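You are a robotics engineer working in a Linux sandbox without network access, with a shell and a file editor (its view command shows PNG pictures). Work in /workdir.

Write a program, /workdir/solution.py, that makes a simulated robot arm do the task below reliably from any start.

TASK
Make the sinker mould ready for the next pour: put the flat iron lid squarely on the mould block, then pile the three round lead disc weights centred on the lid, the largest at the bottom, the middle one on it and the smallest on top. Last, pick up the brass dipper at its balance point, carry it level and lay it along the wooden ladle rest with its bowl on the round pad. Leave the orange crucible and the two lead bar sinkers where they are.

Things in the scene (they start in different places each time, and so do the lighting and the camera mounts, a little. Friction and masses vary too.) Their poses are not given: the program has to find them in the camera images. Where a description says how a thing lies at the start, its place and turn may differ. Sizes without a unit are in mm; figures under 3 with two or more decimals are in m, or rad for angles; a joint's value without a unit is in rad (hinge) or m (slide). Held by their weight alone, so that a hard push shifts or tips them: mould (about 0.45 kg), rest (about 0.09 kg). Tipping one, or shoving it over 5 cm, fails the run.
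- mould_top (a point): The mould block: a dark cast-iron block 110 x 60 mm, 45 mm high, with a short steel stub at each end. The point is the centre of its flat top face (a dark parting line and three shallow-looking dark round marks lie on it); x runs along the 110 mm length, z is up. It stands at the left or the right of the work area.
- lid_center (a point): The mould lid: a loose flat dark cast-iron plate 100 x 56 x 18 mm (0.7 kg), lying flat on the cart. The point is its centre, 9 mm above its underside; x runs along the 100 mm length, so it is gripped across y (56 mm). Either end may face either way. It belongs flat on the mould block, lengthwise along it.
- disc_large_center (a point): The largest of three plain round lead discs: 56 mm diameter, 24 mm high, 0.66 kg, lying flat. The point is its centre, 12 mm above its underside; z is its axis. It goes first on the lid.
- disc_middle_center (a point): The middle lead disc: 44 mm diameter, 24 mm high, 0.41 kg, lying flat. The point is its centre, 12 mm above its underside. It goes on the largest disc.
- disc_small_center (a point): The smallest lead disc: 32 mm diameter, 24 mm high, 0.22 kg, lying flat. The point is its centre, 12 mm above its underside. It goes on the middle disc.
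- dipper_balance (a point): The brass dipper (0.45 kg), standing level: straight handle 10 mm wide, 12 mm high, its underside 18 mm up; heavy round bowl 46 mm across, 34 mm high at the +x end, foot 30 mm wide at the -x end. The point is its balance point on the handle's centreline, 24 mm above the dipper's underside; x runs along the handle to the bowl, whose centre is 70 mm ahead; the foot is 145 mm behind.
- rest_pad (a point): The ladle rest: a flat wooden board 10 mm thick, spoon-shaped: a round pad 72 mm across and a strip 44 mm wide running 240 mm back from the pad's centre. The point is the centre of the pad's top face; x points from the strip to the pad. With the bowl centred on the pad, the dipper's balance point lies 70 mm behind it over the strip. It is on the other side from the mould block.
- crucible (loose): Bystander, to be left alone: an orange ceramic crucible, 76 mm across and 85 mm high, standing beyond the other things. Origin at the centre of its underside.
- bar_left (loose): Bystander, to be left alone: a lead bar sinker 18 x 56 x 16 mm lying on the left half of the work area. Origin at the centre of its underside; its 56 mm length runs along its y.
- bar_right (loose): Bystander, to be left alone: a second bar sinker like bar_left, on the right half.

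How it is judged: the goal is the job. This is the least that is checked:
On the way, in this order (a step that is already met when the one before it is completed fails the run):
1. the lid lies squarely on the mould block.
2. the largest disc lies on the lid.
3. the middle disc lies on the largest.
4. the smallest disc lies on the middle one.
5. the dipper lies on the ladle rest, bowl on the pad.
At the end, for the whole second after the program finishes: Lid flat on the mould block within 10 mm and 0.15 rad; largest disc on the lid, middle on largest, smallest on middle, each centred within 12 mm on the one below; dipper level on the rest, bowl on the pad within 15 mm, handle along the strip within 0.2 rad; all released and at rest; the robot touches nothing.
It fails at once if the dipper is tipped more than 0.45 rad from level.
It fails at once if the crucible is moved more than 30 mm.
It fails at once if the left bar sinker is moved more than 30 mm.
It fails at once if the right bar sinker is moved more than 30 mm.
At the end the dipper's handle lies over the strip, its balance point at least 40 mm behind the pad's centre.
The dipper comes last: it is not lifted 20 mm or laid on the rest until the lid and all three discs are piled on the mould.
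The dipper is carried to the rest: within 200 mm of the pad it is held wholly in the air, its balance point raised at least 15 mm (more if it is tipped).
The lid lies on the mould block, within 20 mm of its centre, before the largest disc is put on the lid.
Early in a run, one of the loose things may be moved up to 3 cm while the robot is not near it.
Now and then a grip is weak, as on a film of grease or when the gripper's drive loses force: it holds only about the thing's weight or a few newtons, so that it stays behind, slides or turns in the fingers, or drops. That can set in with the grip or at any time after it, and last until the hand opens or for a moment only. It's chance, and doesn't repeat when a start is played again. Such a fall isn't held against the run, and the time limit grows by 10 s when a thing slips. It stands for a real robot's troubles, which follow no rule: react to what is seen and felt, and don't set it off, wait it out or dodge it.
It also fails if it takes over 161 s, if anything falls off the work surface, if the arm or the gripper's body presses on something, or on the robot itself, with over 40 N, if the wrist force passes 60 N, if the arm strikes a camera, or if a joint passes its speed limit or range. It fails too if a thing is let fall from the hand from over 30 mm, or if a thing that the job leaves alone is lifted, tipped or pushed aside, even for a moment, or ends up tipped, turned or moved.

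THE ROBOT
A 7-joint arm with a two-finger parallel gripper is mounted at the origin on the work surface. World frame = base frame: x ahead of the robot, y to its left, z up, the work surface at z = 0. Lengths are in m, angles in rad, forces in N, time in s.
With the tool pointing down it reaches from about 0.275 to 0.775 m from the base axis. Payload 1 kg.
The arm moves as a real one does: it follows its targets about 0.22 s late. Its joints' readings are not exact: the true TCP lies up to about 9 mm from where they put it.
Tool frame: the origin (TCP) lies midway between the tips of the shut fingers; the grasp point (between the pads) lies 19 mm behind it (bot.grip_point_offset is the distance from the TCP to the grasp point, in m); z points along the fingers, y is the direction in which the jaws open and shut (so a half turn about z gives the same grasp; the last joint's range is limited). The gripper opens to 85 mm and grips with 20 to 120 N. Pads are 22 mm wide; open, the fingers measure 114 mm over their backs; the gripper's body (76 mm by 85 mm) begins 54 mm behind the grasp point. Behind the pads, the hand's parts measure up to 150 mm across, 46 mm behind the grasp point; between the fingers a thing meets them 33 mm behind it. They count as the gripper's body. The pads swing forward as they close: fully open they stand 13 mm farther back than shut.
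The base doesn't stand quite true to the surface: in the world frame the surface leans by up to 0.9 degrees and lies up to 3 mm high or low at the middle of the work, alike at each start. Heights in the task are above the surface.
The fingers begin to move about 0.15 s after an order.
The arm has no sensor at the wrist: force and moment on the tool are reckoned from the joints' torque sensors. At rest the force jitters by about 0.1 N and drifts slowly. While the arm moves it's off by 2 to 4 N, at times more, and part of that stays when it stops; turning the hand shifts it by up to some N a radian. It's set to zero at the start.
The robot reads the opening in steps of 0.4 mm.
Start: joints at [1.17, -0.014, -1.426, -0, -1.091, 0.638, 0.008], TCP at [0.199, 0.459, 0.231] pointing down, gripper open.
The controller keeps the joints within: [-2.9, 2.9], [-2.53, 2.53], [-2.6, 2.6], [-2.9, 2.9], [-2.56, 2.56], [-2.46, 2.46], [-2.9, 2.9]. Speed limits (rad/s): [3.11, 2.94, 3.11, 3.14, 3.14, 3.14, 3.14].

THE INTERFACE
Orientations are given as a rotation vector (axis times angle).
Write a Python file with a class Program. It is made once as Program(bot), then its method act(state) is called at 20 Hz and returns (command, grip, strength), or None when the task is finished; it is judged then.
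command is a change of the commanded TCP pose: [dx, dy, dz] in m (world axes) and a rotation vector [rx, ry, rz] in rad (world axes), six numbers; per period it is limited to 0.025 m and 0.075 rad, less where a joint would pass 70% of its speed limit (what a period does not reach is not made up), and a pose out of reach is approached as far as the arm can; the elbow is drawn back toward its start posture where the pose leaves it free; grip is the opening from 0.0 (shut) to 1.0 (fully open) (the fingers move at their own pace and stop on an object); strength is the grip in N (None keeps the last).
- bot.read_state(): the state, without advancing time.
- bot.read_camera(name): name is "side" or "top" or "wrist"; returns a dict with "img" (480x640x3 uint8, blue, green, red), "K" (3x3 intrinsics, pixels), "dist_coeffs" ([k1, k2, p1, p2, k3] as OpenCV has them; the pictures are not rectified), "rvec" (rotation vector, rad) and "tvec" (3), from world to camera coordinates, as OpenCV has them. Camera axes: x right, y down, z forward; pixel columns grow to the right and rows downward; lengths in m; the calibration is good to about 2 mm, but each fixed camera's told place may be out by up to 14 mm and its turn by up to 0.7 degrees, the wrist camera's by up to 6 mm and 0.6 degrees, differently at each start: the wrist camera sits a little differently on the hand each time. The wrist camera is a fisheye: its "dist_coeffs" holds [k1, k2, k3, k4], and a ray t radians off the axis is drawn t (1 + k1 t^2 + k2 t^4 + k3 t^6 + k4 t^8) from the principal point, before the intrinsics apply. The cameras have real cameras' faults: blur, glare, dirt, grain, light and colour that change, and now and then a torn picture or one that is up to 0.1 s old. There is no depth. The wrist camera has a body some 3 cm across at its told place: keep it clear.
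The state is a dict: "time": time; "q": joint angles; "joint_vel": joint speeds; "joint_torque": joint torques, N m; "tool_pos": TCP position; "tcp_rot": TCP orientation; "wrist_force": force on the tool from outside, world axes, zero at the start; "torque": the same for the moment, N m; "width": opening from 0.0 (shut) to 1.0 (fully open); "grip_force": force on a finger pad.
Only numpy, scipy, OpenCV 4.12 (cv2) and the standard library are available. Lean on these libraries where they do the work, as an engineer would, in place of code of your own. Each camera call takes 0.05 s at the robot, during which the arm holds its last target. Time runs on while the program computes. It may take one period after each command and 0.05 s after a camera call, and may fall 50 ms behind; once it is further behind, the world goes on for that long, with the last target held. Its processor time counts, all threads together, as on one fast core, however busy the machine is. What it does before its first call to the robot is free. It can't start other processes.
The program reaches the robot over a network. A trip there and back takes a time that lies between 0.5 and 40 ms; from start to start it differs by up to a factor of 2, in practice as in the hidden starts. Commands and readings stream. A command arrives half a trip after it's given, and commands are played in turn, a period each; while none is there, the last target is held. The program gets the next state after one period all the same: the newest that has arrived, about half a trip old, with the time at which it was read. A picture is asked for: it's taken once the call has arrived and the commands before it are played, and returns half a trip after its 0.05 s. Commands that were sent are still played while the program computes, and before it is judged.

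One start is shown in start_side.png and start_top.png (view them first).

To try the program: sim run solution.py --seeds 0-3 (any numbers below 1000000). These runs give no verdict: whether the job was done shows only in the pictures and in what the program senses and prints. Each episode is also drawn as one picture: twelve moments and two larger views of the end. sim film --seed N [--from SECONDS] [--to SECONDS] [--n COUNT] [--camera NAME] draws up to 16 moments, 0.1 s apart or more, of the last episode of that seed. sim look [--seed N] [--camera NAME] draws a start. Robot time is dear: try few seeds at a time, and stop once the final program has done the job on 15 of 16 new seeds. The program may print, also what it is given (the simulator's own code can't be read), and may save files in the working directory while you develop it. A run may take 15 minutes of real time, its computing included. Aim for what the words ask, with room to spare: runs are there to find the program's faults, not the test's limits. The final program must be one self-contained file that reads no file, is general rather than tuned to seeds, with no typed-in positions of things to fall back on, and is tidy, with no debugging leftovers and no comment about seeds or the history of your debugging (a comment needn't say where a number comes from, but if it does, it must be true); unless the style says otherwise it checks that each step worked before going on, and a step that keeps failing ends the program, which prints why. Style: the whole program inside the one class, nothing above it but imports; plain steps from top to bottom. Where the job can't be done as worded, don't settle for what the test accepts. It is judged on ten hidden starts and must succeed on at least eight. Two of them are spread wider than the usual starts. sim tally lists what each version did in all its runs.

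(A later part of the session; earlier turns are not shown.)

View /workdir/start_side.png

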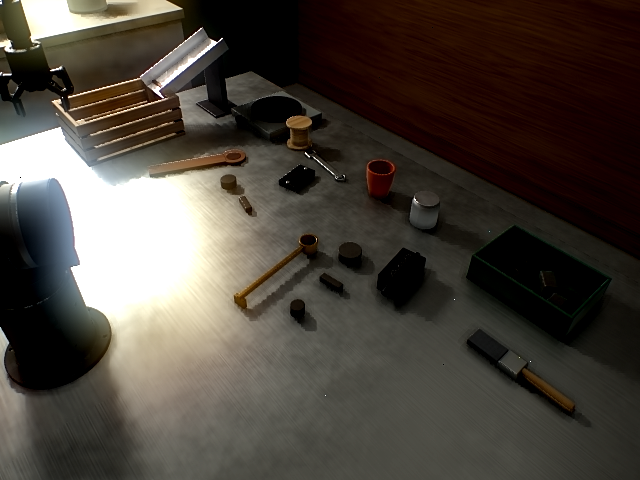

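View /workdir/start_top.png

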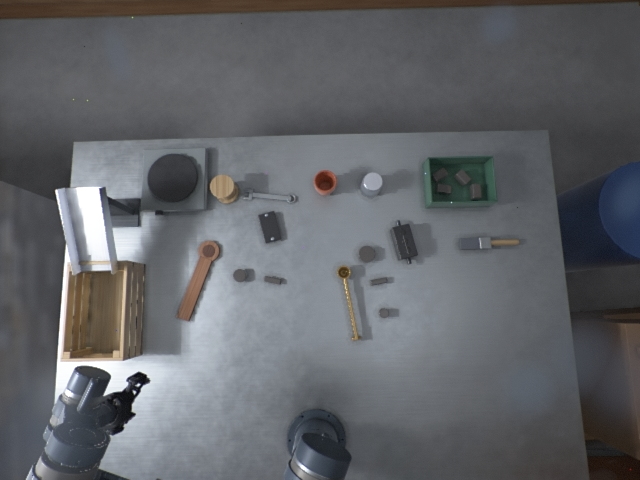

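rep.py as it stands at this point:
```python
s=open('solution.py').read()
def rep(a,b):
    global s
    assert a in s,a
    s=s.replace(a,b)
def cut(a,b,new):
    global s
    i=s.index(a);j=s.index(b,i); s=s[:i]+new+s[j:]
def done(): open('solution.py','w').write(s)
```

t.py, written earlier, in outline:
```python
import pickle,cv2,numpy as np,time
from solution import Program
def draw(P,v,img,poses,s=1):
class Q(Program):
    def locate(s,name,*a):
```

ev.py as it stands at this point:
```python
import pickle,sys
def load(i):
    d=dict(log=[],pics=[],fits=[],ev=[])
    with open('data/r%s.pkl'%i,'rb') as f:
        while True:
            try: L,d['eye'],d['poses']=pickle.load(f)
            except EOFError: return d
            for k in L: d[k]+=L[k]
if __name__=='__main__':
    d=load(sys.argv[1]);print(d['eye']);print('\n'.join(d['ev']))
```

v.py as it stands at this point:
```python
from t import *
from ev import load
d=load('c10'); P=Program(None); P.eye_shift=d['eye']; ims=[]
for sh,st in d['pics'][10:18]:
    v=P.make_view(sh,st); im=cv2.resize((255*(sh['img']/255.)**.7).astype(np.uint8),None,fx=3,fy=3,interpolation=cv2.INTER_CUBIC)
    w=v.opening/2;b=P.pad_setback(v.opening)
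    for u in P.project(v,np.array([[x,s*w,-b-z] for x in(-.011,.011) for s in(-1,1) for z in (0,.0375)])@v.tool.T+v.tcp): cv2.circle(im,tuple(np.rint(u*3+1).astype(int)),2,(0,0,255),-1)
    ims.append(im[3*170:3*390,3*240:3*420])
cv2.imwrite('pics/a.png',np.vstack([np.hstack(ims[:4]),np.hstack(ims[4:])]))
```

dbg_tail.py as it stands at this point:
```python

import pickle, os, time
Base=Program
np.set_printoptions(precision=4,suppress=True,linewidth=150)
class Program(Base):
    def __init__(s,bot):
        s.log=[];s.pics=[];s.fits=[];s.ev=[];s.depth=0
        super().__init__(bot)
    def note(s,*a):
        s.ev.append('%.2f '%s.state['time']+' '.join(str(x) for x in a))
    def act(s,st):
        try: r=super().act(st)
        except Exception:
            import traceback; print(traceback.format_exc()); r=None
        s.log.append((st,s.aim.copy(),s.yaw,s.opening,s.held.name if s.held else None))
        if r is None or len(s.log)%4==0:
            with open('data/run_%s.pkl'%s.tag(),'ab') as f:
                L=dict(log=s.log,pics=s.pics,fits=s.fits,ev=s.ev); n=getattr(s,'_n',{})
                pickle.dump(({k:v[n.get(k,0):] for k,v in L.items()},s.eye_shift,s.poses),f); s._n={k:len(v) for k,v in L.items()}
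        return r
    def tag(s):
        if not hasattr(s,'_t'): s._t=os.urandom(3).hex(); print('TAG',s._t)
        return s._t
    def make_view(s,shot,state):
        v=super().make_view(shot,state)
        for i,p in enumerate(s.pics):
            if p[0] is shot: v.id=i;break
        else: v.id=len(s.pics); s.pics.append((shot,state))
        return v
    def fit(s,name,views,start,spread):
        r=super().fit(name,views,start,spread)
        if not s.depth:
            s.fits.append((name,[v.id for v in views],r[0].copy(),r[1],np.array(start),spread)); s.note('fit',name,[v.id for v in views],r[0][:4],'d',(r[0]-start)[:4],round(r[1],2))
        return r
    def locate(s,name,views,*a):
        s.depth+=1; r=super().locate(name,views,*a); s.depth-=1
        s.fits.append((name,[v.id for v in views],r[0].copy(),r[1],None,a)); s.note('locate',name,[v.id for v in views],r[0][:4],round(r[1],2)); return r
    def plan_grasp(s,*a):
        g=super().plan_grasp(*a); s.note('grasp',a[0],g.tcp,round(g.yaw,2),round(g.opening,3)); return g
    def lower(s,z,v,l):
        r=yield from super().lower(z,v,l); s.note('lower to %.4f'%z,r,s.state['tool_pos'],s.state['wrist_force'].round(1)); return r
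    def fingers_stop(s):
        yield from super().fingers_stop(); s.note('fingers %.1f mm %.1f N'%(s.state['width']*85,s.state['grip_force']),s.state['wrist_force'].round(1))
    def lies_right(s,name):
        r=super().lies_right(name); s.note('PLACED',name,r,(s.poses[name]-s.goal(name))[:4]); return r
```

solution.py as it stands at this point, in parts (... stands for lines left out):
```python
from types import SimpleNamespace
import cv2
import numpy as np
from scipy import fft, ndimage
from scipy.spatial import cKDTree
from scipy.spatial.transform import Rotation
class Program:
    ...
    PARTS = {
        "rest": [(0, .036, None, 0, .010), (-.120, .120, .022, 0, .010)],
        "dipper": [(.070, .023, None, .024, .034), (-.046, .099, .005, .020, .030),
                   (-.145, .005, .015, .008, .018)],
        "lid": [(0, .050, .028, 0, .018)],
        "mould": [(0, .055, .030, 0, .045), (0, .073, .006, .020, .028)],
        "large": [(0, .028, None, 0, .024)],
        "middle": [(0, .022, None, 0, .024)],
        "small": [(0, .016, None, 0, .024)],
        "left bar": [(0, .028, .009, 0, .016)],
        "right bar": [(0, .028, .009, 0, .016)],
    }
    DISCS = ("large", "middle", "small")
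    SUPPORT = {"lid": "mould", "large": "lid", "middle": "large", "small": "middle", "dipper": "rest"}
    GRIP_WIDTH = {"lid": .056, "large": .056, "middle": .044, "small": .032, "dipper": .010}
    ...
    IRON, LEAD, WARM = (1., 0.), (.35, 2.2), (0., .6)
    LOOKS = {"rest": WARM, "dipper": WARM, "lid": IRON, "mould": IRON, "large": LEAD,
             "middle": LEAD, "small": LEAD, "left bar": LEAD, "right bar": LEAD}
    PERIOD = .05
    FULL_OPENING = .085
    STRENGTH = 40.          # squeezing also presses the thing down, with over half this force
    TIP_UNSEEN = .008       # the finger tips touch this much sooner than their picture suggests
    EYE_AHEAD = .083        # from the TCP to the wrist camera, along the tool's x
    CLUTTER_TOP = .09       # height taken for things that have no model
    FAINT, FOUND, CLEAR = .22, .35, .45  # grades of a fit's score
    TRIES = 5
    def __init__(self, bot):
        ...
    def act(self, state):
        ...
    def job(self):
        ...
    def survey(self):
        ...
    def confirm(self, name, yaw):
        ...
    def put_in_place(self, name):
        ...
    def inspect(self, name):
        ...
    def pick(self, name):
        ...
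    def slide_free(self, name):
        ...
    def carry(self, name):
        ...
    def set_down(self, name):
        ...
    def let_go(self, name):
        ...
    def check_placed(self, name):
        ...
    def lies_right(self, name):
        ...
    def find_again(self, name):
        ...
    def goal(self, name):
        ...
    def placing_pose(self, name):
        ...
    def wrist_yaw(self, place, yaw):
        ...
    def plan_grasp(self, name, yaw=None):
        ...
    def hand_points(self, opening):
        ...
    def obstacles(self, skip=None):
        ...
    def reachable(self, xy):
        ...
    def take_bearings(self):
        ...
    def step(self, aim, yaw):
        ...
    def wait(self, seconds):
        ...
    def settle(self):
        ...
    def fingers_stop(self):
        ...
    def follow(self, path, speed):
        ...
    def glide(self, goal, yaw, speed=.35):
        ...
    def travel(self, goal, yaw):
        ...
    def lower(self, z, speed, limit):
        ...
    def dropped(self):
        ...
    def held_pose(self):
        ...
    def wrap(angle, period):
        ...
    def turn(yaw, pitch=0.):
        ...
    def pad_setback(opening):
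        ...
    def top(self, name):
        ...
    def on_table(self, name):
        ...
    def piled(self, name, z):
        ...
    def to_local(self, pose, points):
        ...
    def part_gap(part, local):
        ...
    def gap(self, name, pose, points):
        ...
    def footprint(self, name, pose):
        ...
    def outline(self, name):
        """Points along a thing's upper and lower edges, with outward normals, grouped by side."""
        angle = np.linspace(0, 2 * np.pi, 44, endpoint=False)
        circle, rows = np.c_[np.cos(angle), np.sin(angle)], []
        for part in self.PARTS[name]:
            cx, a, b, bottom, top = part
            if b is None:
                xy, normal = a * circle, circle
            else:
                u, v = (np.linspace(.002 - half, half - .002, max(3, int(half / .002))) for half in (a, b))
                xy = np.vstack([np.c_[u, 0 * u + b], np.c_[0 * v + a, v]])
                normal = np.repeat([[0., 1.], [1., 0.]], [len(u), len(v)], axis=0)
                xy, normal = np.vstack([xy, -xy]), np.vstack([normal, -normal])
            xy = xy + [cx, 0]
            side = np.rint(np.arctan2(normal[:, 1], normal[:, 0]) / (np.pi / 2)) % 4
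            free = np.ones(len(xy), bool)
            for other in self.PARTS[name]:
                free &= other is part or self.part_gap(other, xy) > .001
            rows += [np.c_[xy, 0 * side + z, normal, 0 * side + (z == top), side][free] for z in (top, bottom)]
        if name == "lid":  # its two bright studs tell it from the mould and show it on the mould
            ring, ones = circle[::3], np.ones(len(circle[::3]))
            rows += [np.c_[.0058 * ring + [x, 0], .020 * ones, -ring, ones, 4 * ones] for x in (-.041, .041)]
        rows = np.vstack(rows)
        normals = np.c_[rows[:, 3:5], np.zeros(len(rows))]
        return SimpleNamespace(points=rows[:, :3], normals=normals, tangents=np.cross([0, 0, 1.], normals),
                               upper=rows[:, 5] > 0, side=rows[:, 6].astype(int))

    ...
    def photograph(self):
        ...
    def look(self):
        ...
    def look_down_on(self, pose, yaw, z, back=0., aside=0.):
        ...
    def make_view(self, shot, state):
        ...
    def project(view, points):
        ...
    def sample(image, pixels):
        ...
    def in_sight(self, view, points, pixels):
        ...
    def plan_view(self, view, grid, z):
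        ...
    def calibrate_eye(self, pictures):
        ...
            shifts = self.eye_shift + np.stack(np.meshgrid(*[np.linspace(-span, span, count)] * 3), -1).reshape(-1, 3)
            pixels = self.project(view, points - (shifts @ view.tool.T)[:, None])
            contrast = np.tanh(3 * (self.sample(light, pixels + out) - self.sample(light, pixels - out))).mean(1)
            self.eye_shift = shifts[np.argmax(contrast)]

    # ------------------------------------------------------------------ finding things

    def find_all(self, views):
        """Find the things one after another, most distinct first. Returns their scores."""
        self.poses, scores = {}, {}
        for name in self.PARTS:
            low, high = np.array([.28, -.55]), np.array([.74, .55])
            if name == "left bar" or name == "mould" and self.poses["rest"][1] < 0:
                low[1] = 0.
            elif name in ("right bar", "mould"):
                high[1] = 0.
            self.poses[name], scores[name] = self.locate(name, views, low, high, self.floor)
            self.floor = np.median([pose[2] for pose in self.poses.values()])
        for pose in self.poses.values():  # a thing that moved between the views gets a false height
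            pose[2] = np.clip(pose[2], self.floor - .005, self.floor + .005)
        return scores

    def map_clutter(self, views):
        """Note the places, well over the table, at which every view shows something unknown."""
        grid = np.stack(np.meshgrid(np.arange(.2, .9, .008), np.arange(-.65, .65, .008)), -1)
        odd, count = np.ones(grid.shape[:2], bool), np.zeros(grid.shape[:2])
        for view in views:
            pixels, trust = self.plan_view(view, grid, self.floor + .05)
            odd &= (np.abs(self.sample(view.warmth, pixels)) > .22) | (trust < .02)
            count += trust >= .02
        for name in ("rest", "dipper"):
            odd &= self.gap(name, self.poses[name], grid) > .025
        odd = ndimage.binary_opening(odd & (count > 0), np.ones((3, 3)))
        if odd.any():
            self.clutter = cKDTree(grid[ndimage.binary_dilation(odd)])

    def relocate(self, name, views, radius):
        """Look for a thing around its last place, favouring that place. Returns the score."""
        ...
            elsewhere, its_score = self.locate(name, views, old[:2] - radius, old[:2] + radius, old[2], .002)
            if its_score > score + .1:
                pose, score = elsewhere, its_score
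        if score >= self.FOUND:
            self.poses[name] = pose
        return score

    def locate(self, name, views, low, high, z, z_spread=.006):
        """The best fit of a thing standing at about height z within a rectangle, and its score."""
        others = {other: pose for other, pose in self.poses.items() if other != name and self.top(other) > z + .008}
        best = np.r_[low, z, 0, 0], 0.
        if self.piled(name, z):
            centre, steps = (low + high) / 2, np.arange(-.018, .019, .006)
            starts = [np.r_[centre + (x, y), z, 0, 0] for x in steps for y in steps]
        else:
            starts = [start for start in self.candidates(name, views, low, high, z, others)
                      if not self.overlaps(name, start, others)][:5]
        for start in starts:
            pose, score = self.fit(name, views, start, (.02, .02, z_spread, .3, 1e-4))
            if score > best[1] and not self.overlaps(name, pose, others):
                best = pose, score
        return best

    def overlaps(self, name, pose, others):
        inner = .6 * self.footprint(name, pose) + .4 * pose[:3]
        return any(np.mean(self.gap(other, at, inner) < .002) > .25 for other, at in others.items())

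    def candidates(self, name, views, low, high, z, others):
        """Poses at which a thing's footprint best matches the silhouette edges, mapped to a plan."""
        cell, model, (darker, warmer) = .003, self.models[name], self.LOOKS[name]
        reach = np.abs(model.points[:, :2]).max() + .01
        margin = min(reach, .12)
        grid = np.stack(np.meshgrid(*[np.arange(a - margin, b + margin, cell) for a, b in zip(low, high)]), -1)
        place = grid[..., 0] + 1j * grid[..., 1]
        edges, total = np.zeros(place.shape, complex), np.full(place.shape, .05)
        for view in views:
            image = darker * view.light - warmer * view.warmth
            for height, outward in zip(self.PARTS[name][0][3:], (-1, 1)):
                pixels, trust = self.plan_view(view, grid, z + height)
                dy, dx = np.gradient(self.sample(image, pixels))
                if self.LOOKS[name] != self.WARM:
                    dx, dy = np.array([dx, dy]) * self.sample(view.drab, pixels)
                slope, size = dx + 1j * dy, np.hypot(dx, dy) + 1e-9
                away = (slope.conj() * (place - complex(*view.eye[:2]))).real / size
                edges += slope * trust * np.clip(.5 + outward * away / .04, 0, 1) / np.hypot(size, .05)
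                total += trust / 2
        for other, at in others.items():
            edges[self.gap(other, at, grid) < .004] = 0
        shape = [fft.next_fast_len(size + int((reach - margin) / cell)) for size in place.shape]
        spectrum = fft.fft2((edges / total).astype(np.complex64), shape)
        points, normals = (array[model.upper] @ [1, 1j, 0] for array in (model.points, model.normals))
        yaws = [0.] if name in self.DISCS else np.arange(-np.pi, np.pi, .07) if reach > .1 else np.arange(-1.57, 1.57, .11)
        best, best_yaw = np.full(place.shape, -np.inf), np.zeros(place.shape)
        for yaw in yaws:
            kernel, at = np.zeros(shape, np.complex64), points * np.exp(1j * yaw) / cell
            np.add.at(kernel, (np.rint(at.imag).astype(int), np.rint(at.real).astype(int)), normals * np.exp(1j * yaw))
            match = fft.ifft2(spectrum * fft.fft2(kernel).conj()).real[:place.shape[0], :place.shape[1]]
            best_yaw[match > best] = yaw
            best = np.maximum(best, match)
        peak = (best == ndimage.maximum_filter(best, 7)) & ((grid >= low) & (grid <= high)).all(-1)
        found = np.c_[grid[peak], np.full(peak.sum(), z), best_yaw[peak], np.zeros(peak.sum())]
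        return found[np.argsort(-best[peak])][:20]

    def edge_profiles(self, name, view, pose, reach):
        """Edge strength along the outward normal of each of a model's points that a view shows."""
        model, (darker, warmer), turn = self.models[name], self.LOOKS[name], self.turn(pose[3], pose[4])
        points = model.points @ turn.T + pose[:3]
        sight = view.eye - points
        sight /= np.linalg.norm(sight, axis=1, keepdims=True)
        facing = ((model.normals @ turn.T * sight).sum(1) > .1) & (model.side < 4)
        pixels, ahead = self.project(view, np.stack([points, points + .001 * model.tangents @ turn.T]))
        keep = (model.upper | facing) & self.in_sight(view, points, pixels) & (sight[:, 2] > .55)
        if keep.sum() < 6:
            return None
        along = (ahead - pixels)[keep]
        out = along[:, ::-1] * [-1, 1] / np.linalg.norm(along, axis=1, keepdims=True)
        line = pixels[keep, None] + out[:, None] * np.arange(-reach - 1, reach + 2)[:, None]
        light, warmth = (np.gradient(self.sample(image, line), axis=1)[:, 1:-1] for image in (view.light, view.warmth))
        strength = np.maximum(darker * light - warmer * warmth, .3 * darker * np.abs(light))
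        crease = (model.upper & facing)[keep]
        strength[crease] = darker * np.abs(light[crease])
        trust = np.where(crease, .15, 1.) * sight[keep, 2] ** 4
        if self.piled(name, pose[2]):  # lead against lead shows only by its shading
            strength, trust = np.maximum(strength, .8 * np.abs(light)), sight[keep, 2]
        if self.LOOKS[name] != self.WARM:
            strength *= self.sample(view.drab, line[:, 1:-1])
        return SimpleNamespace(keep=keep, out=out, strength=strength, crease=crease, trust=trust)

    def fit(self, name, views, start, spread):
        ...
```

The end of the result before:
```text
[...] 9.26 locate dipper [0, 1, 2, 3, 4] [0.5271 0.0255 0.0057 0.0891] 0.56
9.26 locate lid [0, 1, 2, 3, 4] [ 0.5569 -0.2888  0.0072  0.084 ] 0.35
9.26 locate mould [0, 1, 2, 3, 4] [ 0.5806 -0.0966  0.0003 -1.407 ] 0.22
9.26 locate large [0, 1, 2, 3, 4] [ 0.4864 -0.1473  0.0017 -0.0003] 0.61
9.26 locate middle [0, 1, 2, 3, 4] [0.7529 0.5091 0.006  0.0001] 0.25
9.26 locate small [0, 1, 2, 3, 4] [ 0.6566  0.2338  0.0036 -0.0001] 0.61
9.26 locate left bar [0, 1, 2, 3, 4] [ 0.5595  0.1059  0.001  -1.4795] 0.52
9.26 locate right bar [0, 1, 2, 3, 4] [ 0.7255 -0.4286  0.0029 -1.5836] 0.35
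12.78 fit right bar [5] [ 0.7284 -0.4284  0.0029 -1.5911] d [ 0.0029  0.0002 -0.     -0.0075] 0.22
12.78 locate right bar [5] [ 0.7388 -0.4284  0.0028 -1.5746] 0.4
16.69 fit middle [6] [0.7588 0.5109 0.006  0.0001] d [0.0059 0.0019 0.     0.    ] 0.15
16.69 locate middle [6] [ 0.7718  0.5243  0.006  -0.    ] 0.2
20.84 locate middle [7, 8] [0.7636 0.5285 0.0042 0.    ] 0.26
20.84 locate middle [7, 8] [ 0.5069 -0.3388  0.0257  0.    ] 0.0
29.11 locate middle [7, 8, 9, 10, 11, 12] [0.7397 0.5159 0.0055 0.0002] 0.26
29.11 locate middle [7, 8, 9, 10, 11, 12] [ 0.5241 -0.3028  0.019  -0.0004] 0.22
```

```bash
cd /workdir; python3 - <<'E'
from rep import *
cut('    def find_all(','    def map_clutter','''    def find_all(self, views):
        """Find all things, in groups that look alike; the best fit of a group picks first. Returns the scores."""
        self.poses, scores = {}, {}
        for group in (("rest",), ("dipper",), ("lid", "mould"), self.DISCS + ("left bar", "right bar")):
            finds = [(name, *find) for name in group for find in self.search(name, views, *self.region(name), self.floor)]
            for name, pose, score in sorted(finds, key=lambda find: -find[2]):
                if name not in self.poses and not self.overlaps(name, pose, self.poses):
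                    self.poses[name], scores[name] = pose, score
            for name in group:
                if name not in scores:
                    return {name: 0.}
            self.floor = np.median([pose[2] for pose in self.poses.values()])
        for pose in self.poses.values():  # a thing that moved between the views gets a false height
            pose[2] = np.clip(pose[2], self.floor - .005, self.floor + .005)
        return scores

    def region(self, name):
        """Corners of the part of the work area in which a thing can start."""
        low, high = np.array([.28, -.55]), np.array([.74, .55])
        if name == "left bar" or name == "mould" and self.poses["rest"][1] < 0:
            low[1] = 0.
        elif name in ("right bar", "mould"):
            high[1] = 0.
        return low, high

''')
cut('    def locate(','    def overlaps','''    def locate(self, name, views, low, high, z, z_spread=.006):
        """The best of a search's fits, and its score."""
        return max(self.search(name, views, low, high, z, z_spread), key=lambda find: find[1], default=(None, 0.))

    def search(self, name, views, low, high, z, z_spread=.006):
        """Fits of a thing standing at about height z within a rectangle, clear of the other things."""
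        others = {other: pose for other, pose in self.poses.items() if other != name and self.top(other) > z + .008}
        if self.piled(name, z):
            centre, steps = (low + high) / 2, np.arange(-.018, .019, .006)
            starts = [np.r_[centre + (x, y), z, 0, 0] for x in steps for y in steps]
        else:
            starts = [start for start in self.candidates(name, views, low, high, z, others)
                      if not self.overlaps(name, start, others)][:8]
        finds = [self.fit(name, views, start, (.02, .02, z_spread, .3, 1e-4)) for start in starts]
        return [(pose, score) for pose, score in finds
                if self.reachable_place(pose) and not self.overlaps(name, pose, others)]

    @staticmethod
    def reachable_place(pose):
        return .25 < np.linalg.norm(pose[:2]) < .81

''')
rep('''        peak = (best == ndimage.maximum_filter(best, 7)) & ((grid >= low) & (grid <= high)).all(-1)''','''        peak = (best == ndimage.maximum_filter(best, 7)) & ((grid >= low) & (grid <= high)).all(-1) & (np.abs(place) < .81)''')
cut('''        return [(pose, score) for pose, score in finds
''','    def overlaps','''        return [(pose, score) for pose, score in finds if not self.overlaps(name, pose, others)]

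''')
done()
s=open('dbg_tail.py').read()
s=s.replace("    def locate(s,name,views,*a):\n        s.depth+=1; r=super().locate(name,views,*a); s.depth-=1\n","    def search(s,name,views,*a):\n        s.depth+=1; R=super().search(name,views,*a); s.depth-=1\n        if not R: return R\n        r=max(R,key=lambda f:f[1])\n").replace("round(r[1],2)); return r\n    def plan","round(r[1],2),sorted([round(float(f[1]),2) for f in R])[::-1][1:4]); return R\n    def plan")
open('dbg_tail.py','w').write(s)
E
cat > sv.py <<'E'
from t import *
from ev import load
import sys,glob,os
from multiprocessing import Pool
class Q(Program):
    def search(s,name,*a):
        r=super().search(name,*a); s.all[name]=r; return r
def one(k):
    P=Q(None);P.all={}
    if k[0]=='s':
        log,sh=pickle.load(open('data/%s.pkl'%k,'rb')); P.calibrate_eye([(c,c['st']) for c in sh[8::2]+[sh[3]]]); pics=[(c,c['st']) for c in sh[4::2]]
    else:
        pics=load(k[1:])['pics'][:5]; P.calibrate_eye(pics)
    V=[P.make_view(*p) for p in pics]; t=time.process_time(); sc=P.find_all(V); o='%-5s'%k
    for n in P.PARTS:
        if n not in P.poses: o+=' MISSING'+n; continue
        oth=[f[1] for f in P.all[n] if np.linalg.norm(f[0][:2]-P.poses[n][:2])>.045 and not P.overlaps(n,f[0],{a:b for a,b in P.poses.items() if a!=n})]
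        o+=' %s %2d/%2d(%2d,%3d)'%(n[:2],100*sc.get(n,0),100*max(oth+[0]),100*P.poses[n][0],100*P.poses[n][1])
    return o+' %.1fs'%(time.process_time()-t)
if __name__=='__main__':
    ks=sys.argv[1:] or sorted(os.path.basename(f)[:-4] for f in glob.glob('data/[sr]*.pkl'))
    print('\n'.join(Pool(4).map(one,ks)))
E
export OMP_NUM_THREADS=1; python3 sv.py
cp solution.py keep.py; sed -i 's/strength = np.maximum(darker \* light - warmer \* warmth, .3 \* darker \* np.abs(light))/strength = np.maximum(darker * light - warmer * warmth, 0)/' solution.py; echo; python3 sv.py; cp keep.py solution.py
```

```text
r11   re 80/ 0(46,-38) di 58/44(47, -4) li 50/ 0(60,  0) mo 53/18(48, 28) la 59/ 0(52,-26) mi 66/19(40,-25) sm 64/ 0(50, 13) le 59/18(59, 16) ri 62/24(56,-16) 1.8s
r3    re 63/44(48, 30) di 56/43(52,  2) li 33/18(48,-15) mo 66/19(56,-29) la 21/18(46,  7) mi 51/16(58, -5) sm 61/14(65, 23) le 52/23(55, 10) ri 50/25(56,-13) 1.8s
rc10  re 78/55(54,-25) di 30/26(62,  9) li 63/ 0(53, -9) mo 61/12(63, 33) la 68/ 0(61, 18) mi 58/ 0(66,-20) sm 64/ 0(40, 14) le 46/22(52, 13) ri 60/37(42,-11) 1.8s
rc11  re 80/ 0(46,-38) di 58/44(47, -4) li 50/ 0(60,  0) mo 53/18(48, 28) la 59/ 0(52,-26) mi 66/19(40,-25) sm 64/ 0(50, 13) le 59/18(59, 16) ri 62/24(56,-16) 1.8s
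s10   re 80/57(54,-25) di 48/35(61,  9) li 65/ 0(53, -9) mo 44/ 0(64, 32) la 49/ 0(61, 18) mi 60/24(66,-20) sm 64/ 0(40, 14) le 57/24(52, 13) ri 58/30(43,-11) 1.5s
s11   re 73/15(46,-38) di 61/46(47, -4) li 50/ 0(60,  0) mo 61/23(47, 28) la 78/ 0(52,-26) mi 71/ 0(40,-25) sm 69/ 0(50, 13) le 55/21(59, 16) ri 57/10(56,-16) 1.6s
s14   re 42/32(64, 26) di 61/41(53,  1) li 60/24(51,  8) mo 62/19(51,-43) la 64/22(56, -4) mi 62/21(64, 16) sm 64/ 0(61,-16) le 31/25(55, 16) ri 42/29(55,-19) 1.5s
s15   re 79/55(53,-39) di 55/37(64,  0) li 57/20(59,  6) mo 65/19(56, 34) la 73/16(54,-13) mi 73/12(44, 27) sm 72/ 0(47, -6) le 45/19(56, 17) ri 50/33(54,-20) 1.6s
s2    re 80/55(49,-28) di 66/42(57,-11) li 54/ 0(63,  6) mo 52/21(43, 34) la 42/12(59,-20) mi 40/15(56, 23) sm 53/ 0(47,-17) le 36/34(49, 16) ri 46/24(66,-22) 1.5s
s3    re 63/40(48, 30) di 59/43(52,  2) li 32/ 0(44,  6) mo 63/ 0(56,-29) la 62/ 0(48,-14) mi 50/18(58, -5) sm 66/ 0(65, 23) le 46/20(55, 10) ri 46/25(56,-13) 1.6s
s6    re 81/56(62,-37) di 60/44(55, -6) li 53/24(53,  3) mo 48/28(42, 38) la 55/25(67, 24) mi 54/28(61,-16) sm 46/ 0(45,-19) le 56/27(52, 16) ri 62/33(54,-16) 1.6s
s9    re 75/51(53, 44) di 70/45(45, -8) li 42/ 0(38, 19) mo 67/20(44,-26) la 53/ 0(68,-14) mi 43/13(66, 21) sm 65/ 0(46,-14) le 42/21(57, 13) ri 39/24(56,-17) 1.5s

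r11   re 80/ 0(46,-38) di 58/44(47, -4) li 48/ 0(60,  0) mo 53/17(48, 28) la 59/ 0(52,-26) mi 66/18(40,-25) sm 64/ 0(50, 13) le 60/17(59, 15) ri 62/24(56,-16) 1.8s
r3    re 63/44(48, 30) di 56/43(52,  2) li 29/18(48,-15) mo 64/18(56,-29) la 20/18(46,  7) mi 51/16(58, -5) sm 61/13(65, 23) le 51/22(55, 10) ri 50/25(56,-13) 1.7s
rc10  re 78/55(54,-25) di 30/26(62,  9) li 63/ 0(53, -9) mo 60/11(63, 33) la 68/ 0(61, 18) mi 58/ 0(66,-20) sm 64/ 0(40, 14) le 45/22(52, 13) ri 60/37(42,-11) 1.7s
rc11  re 80/ 0(46,-38) di 58/44(47, -4) li 48/ 0(60,  0) mo 53/17(48, 28) la 59/ 0(52,-26) mi 66/18(40,-25) sm 64/ 0(50, 13) le 60/17(59, 15) ri 62/24(56,-16) 1.8s
s10   re 80/57(54,-25) di 48/35(61,  9) li 65/ 0(53, -9) mo 45/ 0(64, 32) la 49/ 0(61, 18) mi 59/18(66,-20) sm 63/ 0(40, 14) le 56/24(52, 13) ri 59/30(43,-11) 1.5s
s11   re 73/15(46,-38) di 61/46(47, -4) li 50/ 0(60,  0) mo 61/20(47, 28) la 78/ 0(52,-26) mi 70/ 0(40,-25) sm 69/ 0(50, 13) le 56/20(59, 16) ri 57/13(56,-16) 1.5s
s14   re 42/32(64, 26) di 61/41(53,  1) li 60/23(51,  8) mo 61/19(51,-43) la 64/22(56, -4) mi 62/21(64, 16) sm 64/ 0(61,-16) le 32/24(55, 16) ri 38/28(55,-19) 1.6s
s15   re 79/55(53,-39) di 55/37(64,  0) li 56/18(59,  6) mo 62/15(56, 34) la 73/ 0(54,-13) mi 73/ 0(44, 27) sm 73/ 0(47, -6) le 44/21(56, 17) ri 49/34(54,-20) 1.5s
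s2    re 80/55(49,-28) di 66/42(57,-11) li 54/ 0(63,  6) mo 42/20(43, 35) la 42/11(59,-20) mi 40/13(56, 23) sm 52/ 0(47,-17) le 36/33(49, 16) ri 45/23(66,-22) 1.5s
s3    re 63/40(48, 30) di 59/43(52,  2) li 30/ 0(44,  6) mo 62/ 0(56,-29) la 62/ 0(48,-14) mi 50/17(58, -5) sm 67/ 0(65, 23) le 45/20(55, 10) ri 45/25(56,-13) 1.5s
s6    re 81/56(62,-37) di 60/44(55, -6) li 52/23(53,  3) mo 40/27(42, 38) la 54/25(67, 24) mi 53/28(61,-16) sm 46/ 0(45,-19) le 57/27(52, 16) ri 62/33(54,-16) 1.5s
s9    re 75/51(53, 44) di 70/45(45, -8) li 42/ 0(38, 19) mo 67/19(44,-26) la 52/ 0(68,-14) mi 41/13(66, 21) sm 65/ 0(46,-14) le 42/21(57, 13) ri 39/24(56,-17) 1.5s
```

```bash
cd /workdir; cat > v.py <<'E'
from t import *
from ev import load
d=load('3'); P=Program(None); P.eye_shift=d['eye']; ims=[]
V=[P.make_view(*p) for p in d['pics'][:5]]
p,sc=P.fit('lid',V,[.4432,.067,.004,.872,0],(.02,.02,.006,.3,1e-4)); print(p,sc)
for k in (1,2,3):
    print(P.fit('lid',[V[k]],p,(.02,.02,.002,.3,1e-4)))
    g=(255*(d['pics'][k][0]['img']/255.)**.6).astype(np.uint8)
    u=(P.project(V[k],p[None,:3])[0]*5).astype(int)
    im=draw(P,V[k],g,{'lid':p},5); im[...,0]=np.where(cv2.resize(V[k].drab,None,fx=5,fy=5)<.5,255,im[...,0])
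    ims.append(im[u[1]-300:u[1]+300,u[0]-300:u[0]+300])
cv2.imwrite('pics/a.png',np.hstack(ims))
E
python3 v.py
```

View /workdir/pics/a.png

```text
[ 0.443   0.0677  0.0053  0.8688 -0.    ] 0.27718251319810366
(array([ 0.4637,  0.0681,  0.0049,  0.8726, -0.    ]), np.float64(0.435293486011081))
(array([ 0.443 ,  0.0678,  0.0052,  0.8696, -0.    ]), np.float64(0.45016029877074054))
(array([ 0.442 ,  0.0664,  0.0053,  0.8704, -0.    ]), np.float64(0.28595142169942533))
```

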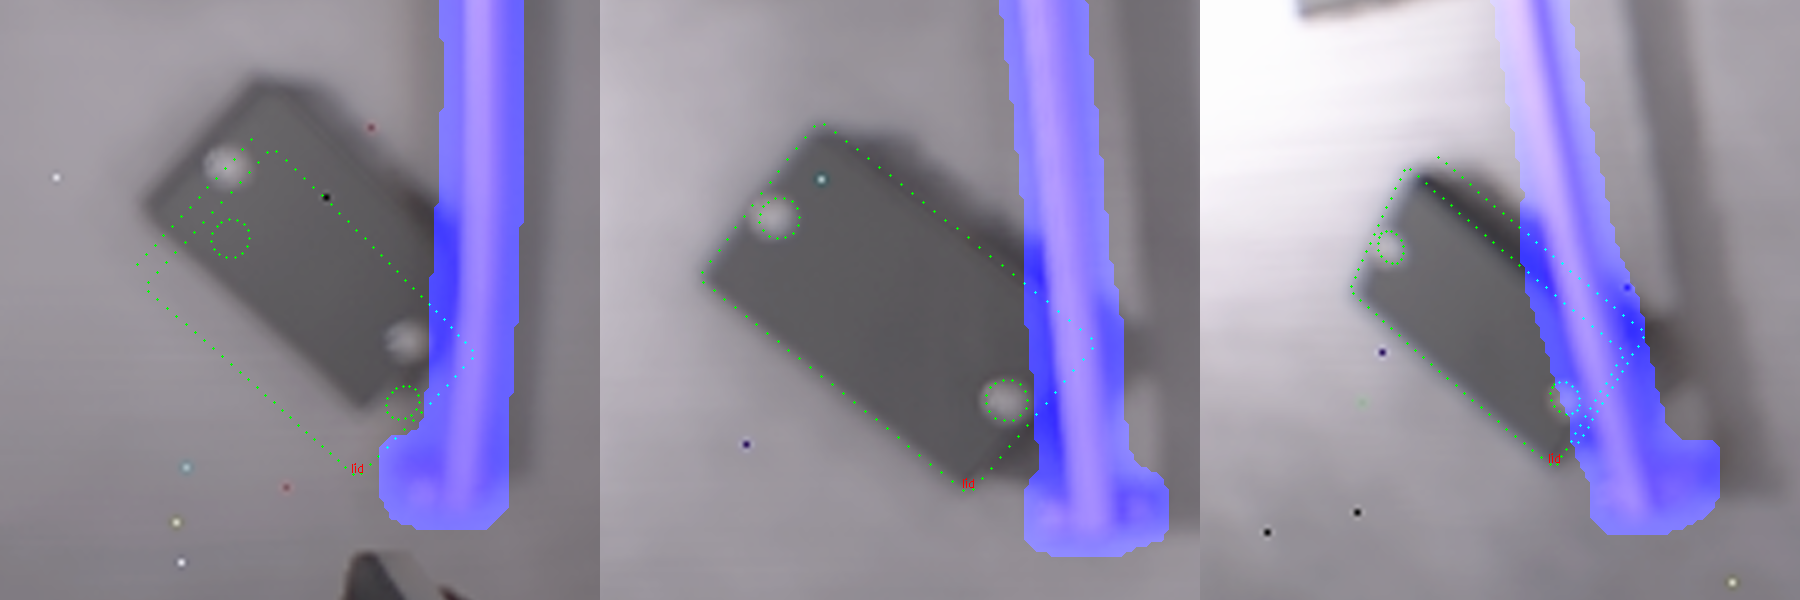

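```bash
cd /workdir; python3 - <<'E'
from rep import *
cut('    def find_all(','        for pose in self.poses.values():  # a','''    def find_all(self, views):
        """Find all things and return their scores. Clear fits claim their places before doubtful ones."""
        self.poses, scores = {}, {}
        while len(scores) < len(self.PARTS):
            wanted = [name for name in self.PARTS if name not in scores]
            if wanted[0] in ("rest", "dipper"):
                wanted = wanted[:1]
            finds = [(name, *find) for name in wanted for find in self.search(name, views, *self.region(name), self.floor)]
            if not finds:
                return {wanted[0]: 0.}
            for rank, (name, pose, score) in enumerate(sorted(finds, key=lambda find: -find[2])):
                if (rank == 0 or score >= self.CLEAR) and name not in scores and not self.overlaps(name, pose, self.poses):
                    self.poses[name], scores[name] = pose, score
            self.floor = np.median([pose[2] for pose in self.poses.values()])
''')
rep('''            strength *= self.sample(view.drab, line[:, 1:-1])
''','''            drab = self.sample(view.drab, line[:, 1:-1])
            strength, trust = strength * drab, trust * (.3 + .7 * drab[:, reach])
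''')
rep('''            rows += [np.c_[xy, 0 * side + z, normal, 0 * side + (z == top), side][free] for z in (top, bottom)]''','''            rows += [np.c_[xy - inset * normal, 0 * side + z, normal, 0 * side + (z == top), side][free]
                     for z, inset in ((top, self.BEVEL.get(name, 0.)), (bottom, 0.))]''')
rep('    PERIOD =','    BEVEL = {}\n    RIV = (.0058, .041, .020)\n    PERIOD =')
rep('.0058 * ring + [x, 0], .020 * ones','self.RIV[0] * ring + [x, 0], self.RIV[2] * ones')
rep('(-.041, .041)','(-self.RIV[1], self.RIV[1])')
done()
E
cat > tune.py <<'E'
from t import *
from ev import load
S=[]
for k in ('11','c10','c11','3'):
    d=load(k); P=Program(None); P.calibrate_eye(d['pics'][:5]); V=[P.make_view(*p) for p in d['pics']]
    P.find_all(V[:5])
    for n in P.poses: S.append((n,V[:5],P.poses[n]))
    if k=='11': S+=[(f[0],[V[i] for i in f[1]],f[2]) for f in d['fits'] if f[3]>.5 and f[4] is not None]
    if k=='c10': S+=[('lid',V[i:i+2],P.poses['lid']) for i in (5,7,9)]
    if k=='c11': S+=[('middle',V[i:i+2],P.poses['middle']) for i in (5,7,9)]
def ev(names,**kw):
    P=type('Q',(Program,),kw)(None); r=[P.fit(n,v,p,(.01,.01,.008,.1,1e-4)) for n,v,p in S if n in names]
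    print(names[0],[v for k,v in kw.items() if k!='PARTS'],kw.get('PARTS',{}).get(names[0]),'%.3f z %.4f'%(np.mean([a[1] for a in r]),np.mean([a[0][2] for a in r if a[0][2]<.03])))
for r in [(.0058,.041,.02),(.0065,.041,.02),(.007,.041,.02),(.0065,.042,.02),(.0065,.040,.02),(.0065,.041,.022),(.0065,.041,.018)]: ev(['lid'],RIV=r)
for ns in (['lid'],['mould'],['large','middle','small'],['left bar','right bar'],['rest'],['dipper']):
    for b in (-.001,0,.0007,.0014,.002,.003): ev(ns,BEVEL={n:b for n in ns})
E
python3 tune.py; python3 sv.py
```

```text
lid [(0.0058, 0.041, 0.02)] None 0.565 z 0.0024
lid [(0.0065, 0.041, 0.02)] None 0.550 z 0.0020
lid [(0.007, 0.041, 0.02)] None 0.540 z 0.0017
lid [(0.0065, 0.042, 0.02)] None 0.563 z 0.0015
lid [(0.0065, 0.04, 0.02)] None 0.526 z 0.0026
lid [(0.0065, 0.041, 0.022)] None 0.553 z 0.0014
lid [(0.0065, 0.041, 0.018)] None 0.543 z 0.0026
lid [{'lid': -0.001}] None 0.525 z 0.0004
lid [{'lid': 0}] None 0.565 z 0.0024
lid [{'lid': 0.0007}] None 0.579 z 0.0037
lid [{'lid': 0.0014}] None 0.570 z 0.0047
lid [{'lid': 0.002}] None 0.556 z 0.0056
lid [{'lid': 0.003}] None 0.505 z 0.0074
mould [{'mould': -0.001}] None 0.549 z 0.0013
mould [{'mould': 0}] None 0.585 z 0.0031
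mould [{'mould': 0.0007}] None 0.585 z 0.0042
mould [{'mould': 0.0014}] None 0.576 z 0.0053
mould [{'mould': 0.002}] None 0.568 z 0.0064
mould [{'mould': 0.003}] None 0.547 z 0.0082
large [{'large': -0.001, 'middle': -0.001, 'small': -0.001}] None 0.629 z -0.0032
large [{'large': 0, 'middle': 0, 'small': 0}] None 0.649 z -0.0010
large [{'large': 0.0007, 'middle': 0.0007, 'small': 0.0007}] None 0.646 z 0.0004
large [{'large': 0.0014, 'middle': 0.0014, 'small': 0.0014}] None 0.627 z 0.0018
large [{'large': 0.002, 'middle': 0.002, 'small': 0.002}] None 0.606 z 0.0032
large [{'large': 0.003, 'middle': 0.003, 'small': 0.003}] None 0.548 z 0.0054
left bar [{'left bar': -0.001, 'right bar': -0.001}] None 0.559 z -0.0011
left bar [{'left bar': 0, 'right bar': 0}] None 0.581 z -0.0000
left bar [{'left bar': 0.0007, 'right bar': 0.0007}] None 0.566 z 0.0010
left bar [{'left bar': 0.0014, 'right bar': 0.0014}] None 0.554 z 0.0022
left bar [{'left bar': 0.002, 'right bar': 0.002}] None 0.525 z 0.0033
left bar [{'left bar': 0.003, 'right bar': 0.003}] None 0.445 z 0.0049
rest [{'rest': -0.001}] None 0.754 z 0.0031
rest [{'rest': 0}] None 0.752 z 0.0048
rest [{'rest': 0.0007}] None 0.740 z 0.0057
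rest [{'rest': 0.0014}] None 0.723 z 0.0067
rest [{'rest': 0.002}] None 0.705 z 0.0077
rest [{'rest': 0.003}] None 0.674 z 0.0091
dipper [{'dipper': -0.001}] None 0.542 z 0.0025
dipper [{'dipper': 0}] None 0.540 z 0.0045
dipper [{'dipper': 0.0007}] None 0.530 z 0.0058
dipper [{'dipper': 0.0014}] None 0.523 z 0.0065
dipper [{'dipper': 0.002}] None 0.520 z 0.0071
dipper [{'dipper': 0.003}] None 0.509 z 0.0082
r11   re 80/ 0(46,-38) di 58/44(47, -4) li 52/ 0(60,  0) mo 53/19(48, 28) la 59/ 0(52,-26) mi 65/ 0(40,-25) sm 64/ 0(50, 13) le 59/ 0(59, 16) ri 63/ 0(56,-16) 3.5s
r3    re 63/44(48, 30) di 56/43(52,  2) li 32/ 0(44,  6) mo 66/19(56,-29) la 61/ 0(48,-14) mi 52/ 0(58, -5) sm 61/ 0(65, 23) le 52/16(55, 10) ri 50/24(56,-13) 4.1s
rc10  re 78/55(54,-25) di 30/26(62,  9) li 63/ 0(53, -9) mo 61/13(63, 33) la 69/ 0(61, 18) mi 58/ 0(66,-20) sm 64/ 0(40, 14) le 54/ 0(52, 13) ri 60/35(42,-11) 4.0s
rc11  re 80/ 0(46,-38) di 58/44(47, -4) li 52/ 0(60,  0) mo 53/19(48, 28) la 59/ 0(52,-26) mi 65/ 0(40,-25) sm 64/ 0(50, 13) le 59/ 0(59, 16) ri 63/ 0(56,-16) 3.8s
s10   re 80/57(54,-25) di 48/35(61,  9) li 65/ 0(53, -9) mo 43/24(64, 32) la 49/ 0(61, 18) mi 59/ 0(66,-20) sm 64/ 0(40, 14) le 62/26(52, 13) ri 58/30(43,-11) 4.1s
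s11   re 73/15(46,-38) di 61/46(47, -4) li 53/ 0(60,  0) mo 61/24(47, 28) la 78/ 0(52,-26) mi 70/ 0(40,-25) sm 69/ 0(50, 13) le 55/ 0(59, 16) ri 57/ 0(56,-16) 3.9s
s14   re 42/32(64, 26) di 61/41(53,  1) li 63/24(51,  8) mo 62/19(51,-43) la 64/17(56, -4) mi 62/27(64, 16) sm 64/30(61,-16) le 34/31(70, 12) ri 42/29(55,-19) 3.6s
s15   re 79/55(53,-39) di 55/37(64,  0) li 61/20(59,  6) mo 65/19(56, 34) la 72/ 0(54,-13) mi 73/ 0(44, 27) sm 72/26(47, -6) le 45/ 0(56, 17) ri 49/35(54,-20) 3.2s
s2    re 80/55(49,-28) di 66/42(57,-11) li 54/ 0(63,  6) mo 52/21(43, 34) la 42/15(59,-20) mi 40/16(56, 23) sm 53/ 0(47,-17) le 36/34(49, 16) ri 46/23(66,-22) 4.4s
s3    re 63/40(48, 30) di 59/43(52,  2) li 38/28(44,  6) mo 63/ 0(56,-29) la 62/ 0(48,-14) mi 51/ 0(58, -5) sm 66/ 0(65, 23) le 45/20(55, 10) ri 46/26(56,-13) 4.2s
s6    re 81/56(62,-37) di 60/44(55, -6) li 53/24(53,  3) mo 48/28(42, 38) la 55/25(67, 24) mi 54/23(61,-16) sm 46/ 0(45,-19) le 58/28(52, 16) ri 62/34(54,-16) 3.9s
s9    re 75/51(53, 44) di 70/45(45, -8) li 42/33(38, 19) mo 67/20(44,-26) la 53/ 0(68,-14) mi 43/ 0(66, 21) sm 66/ 0(46,-14) le 43/22(57, 13) ri 41/24(56,-17) 5.7s
```

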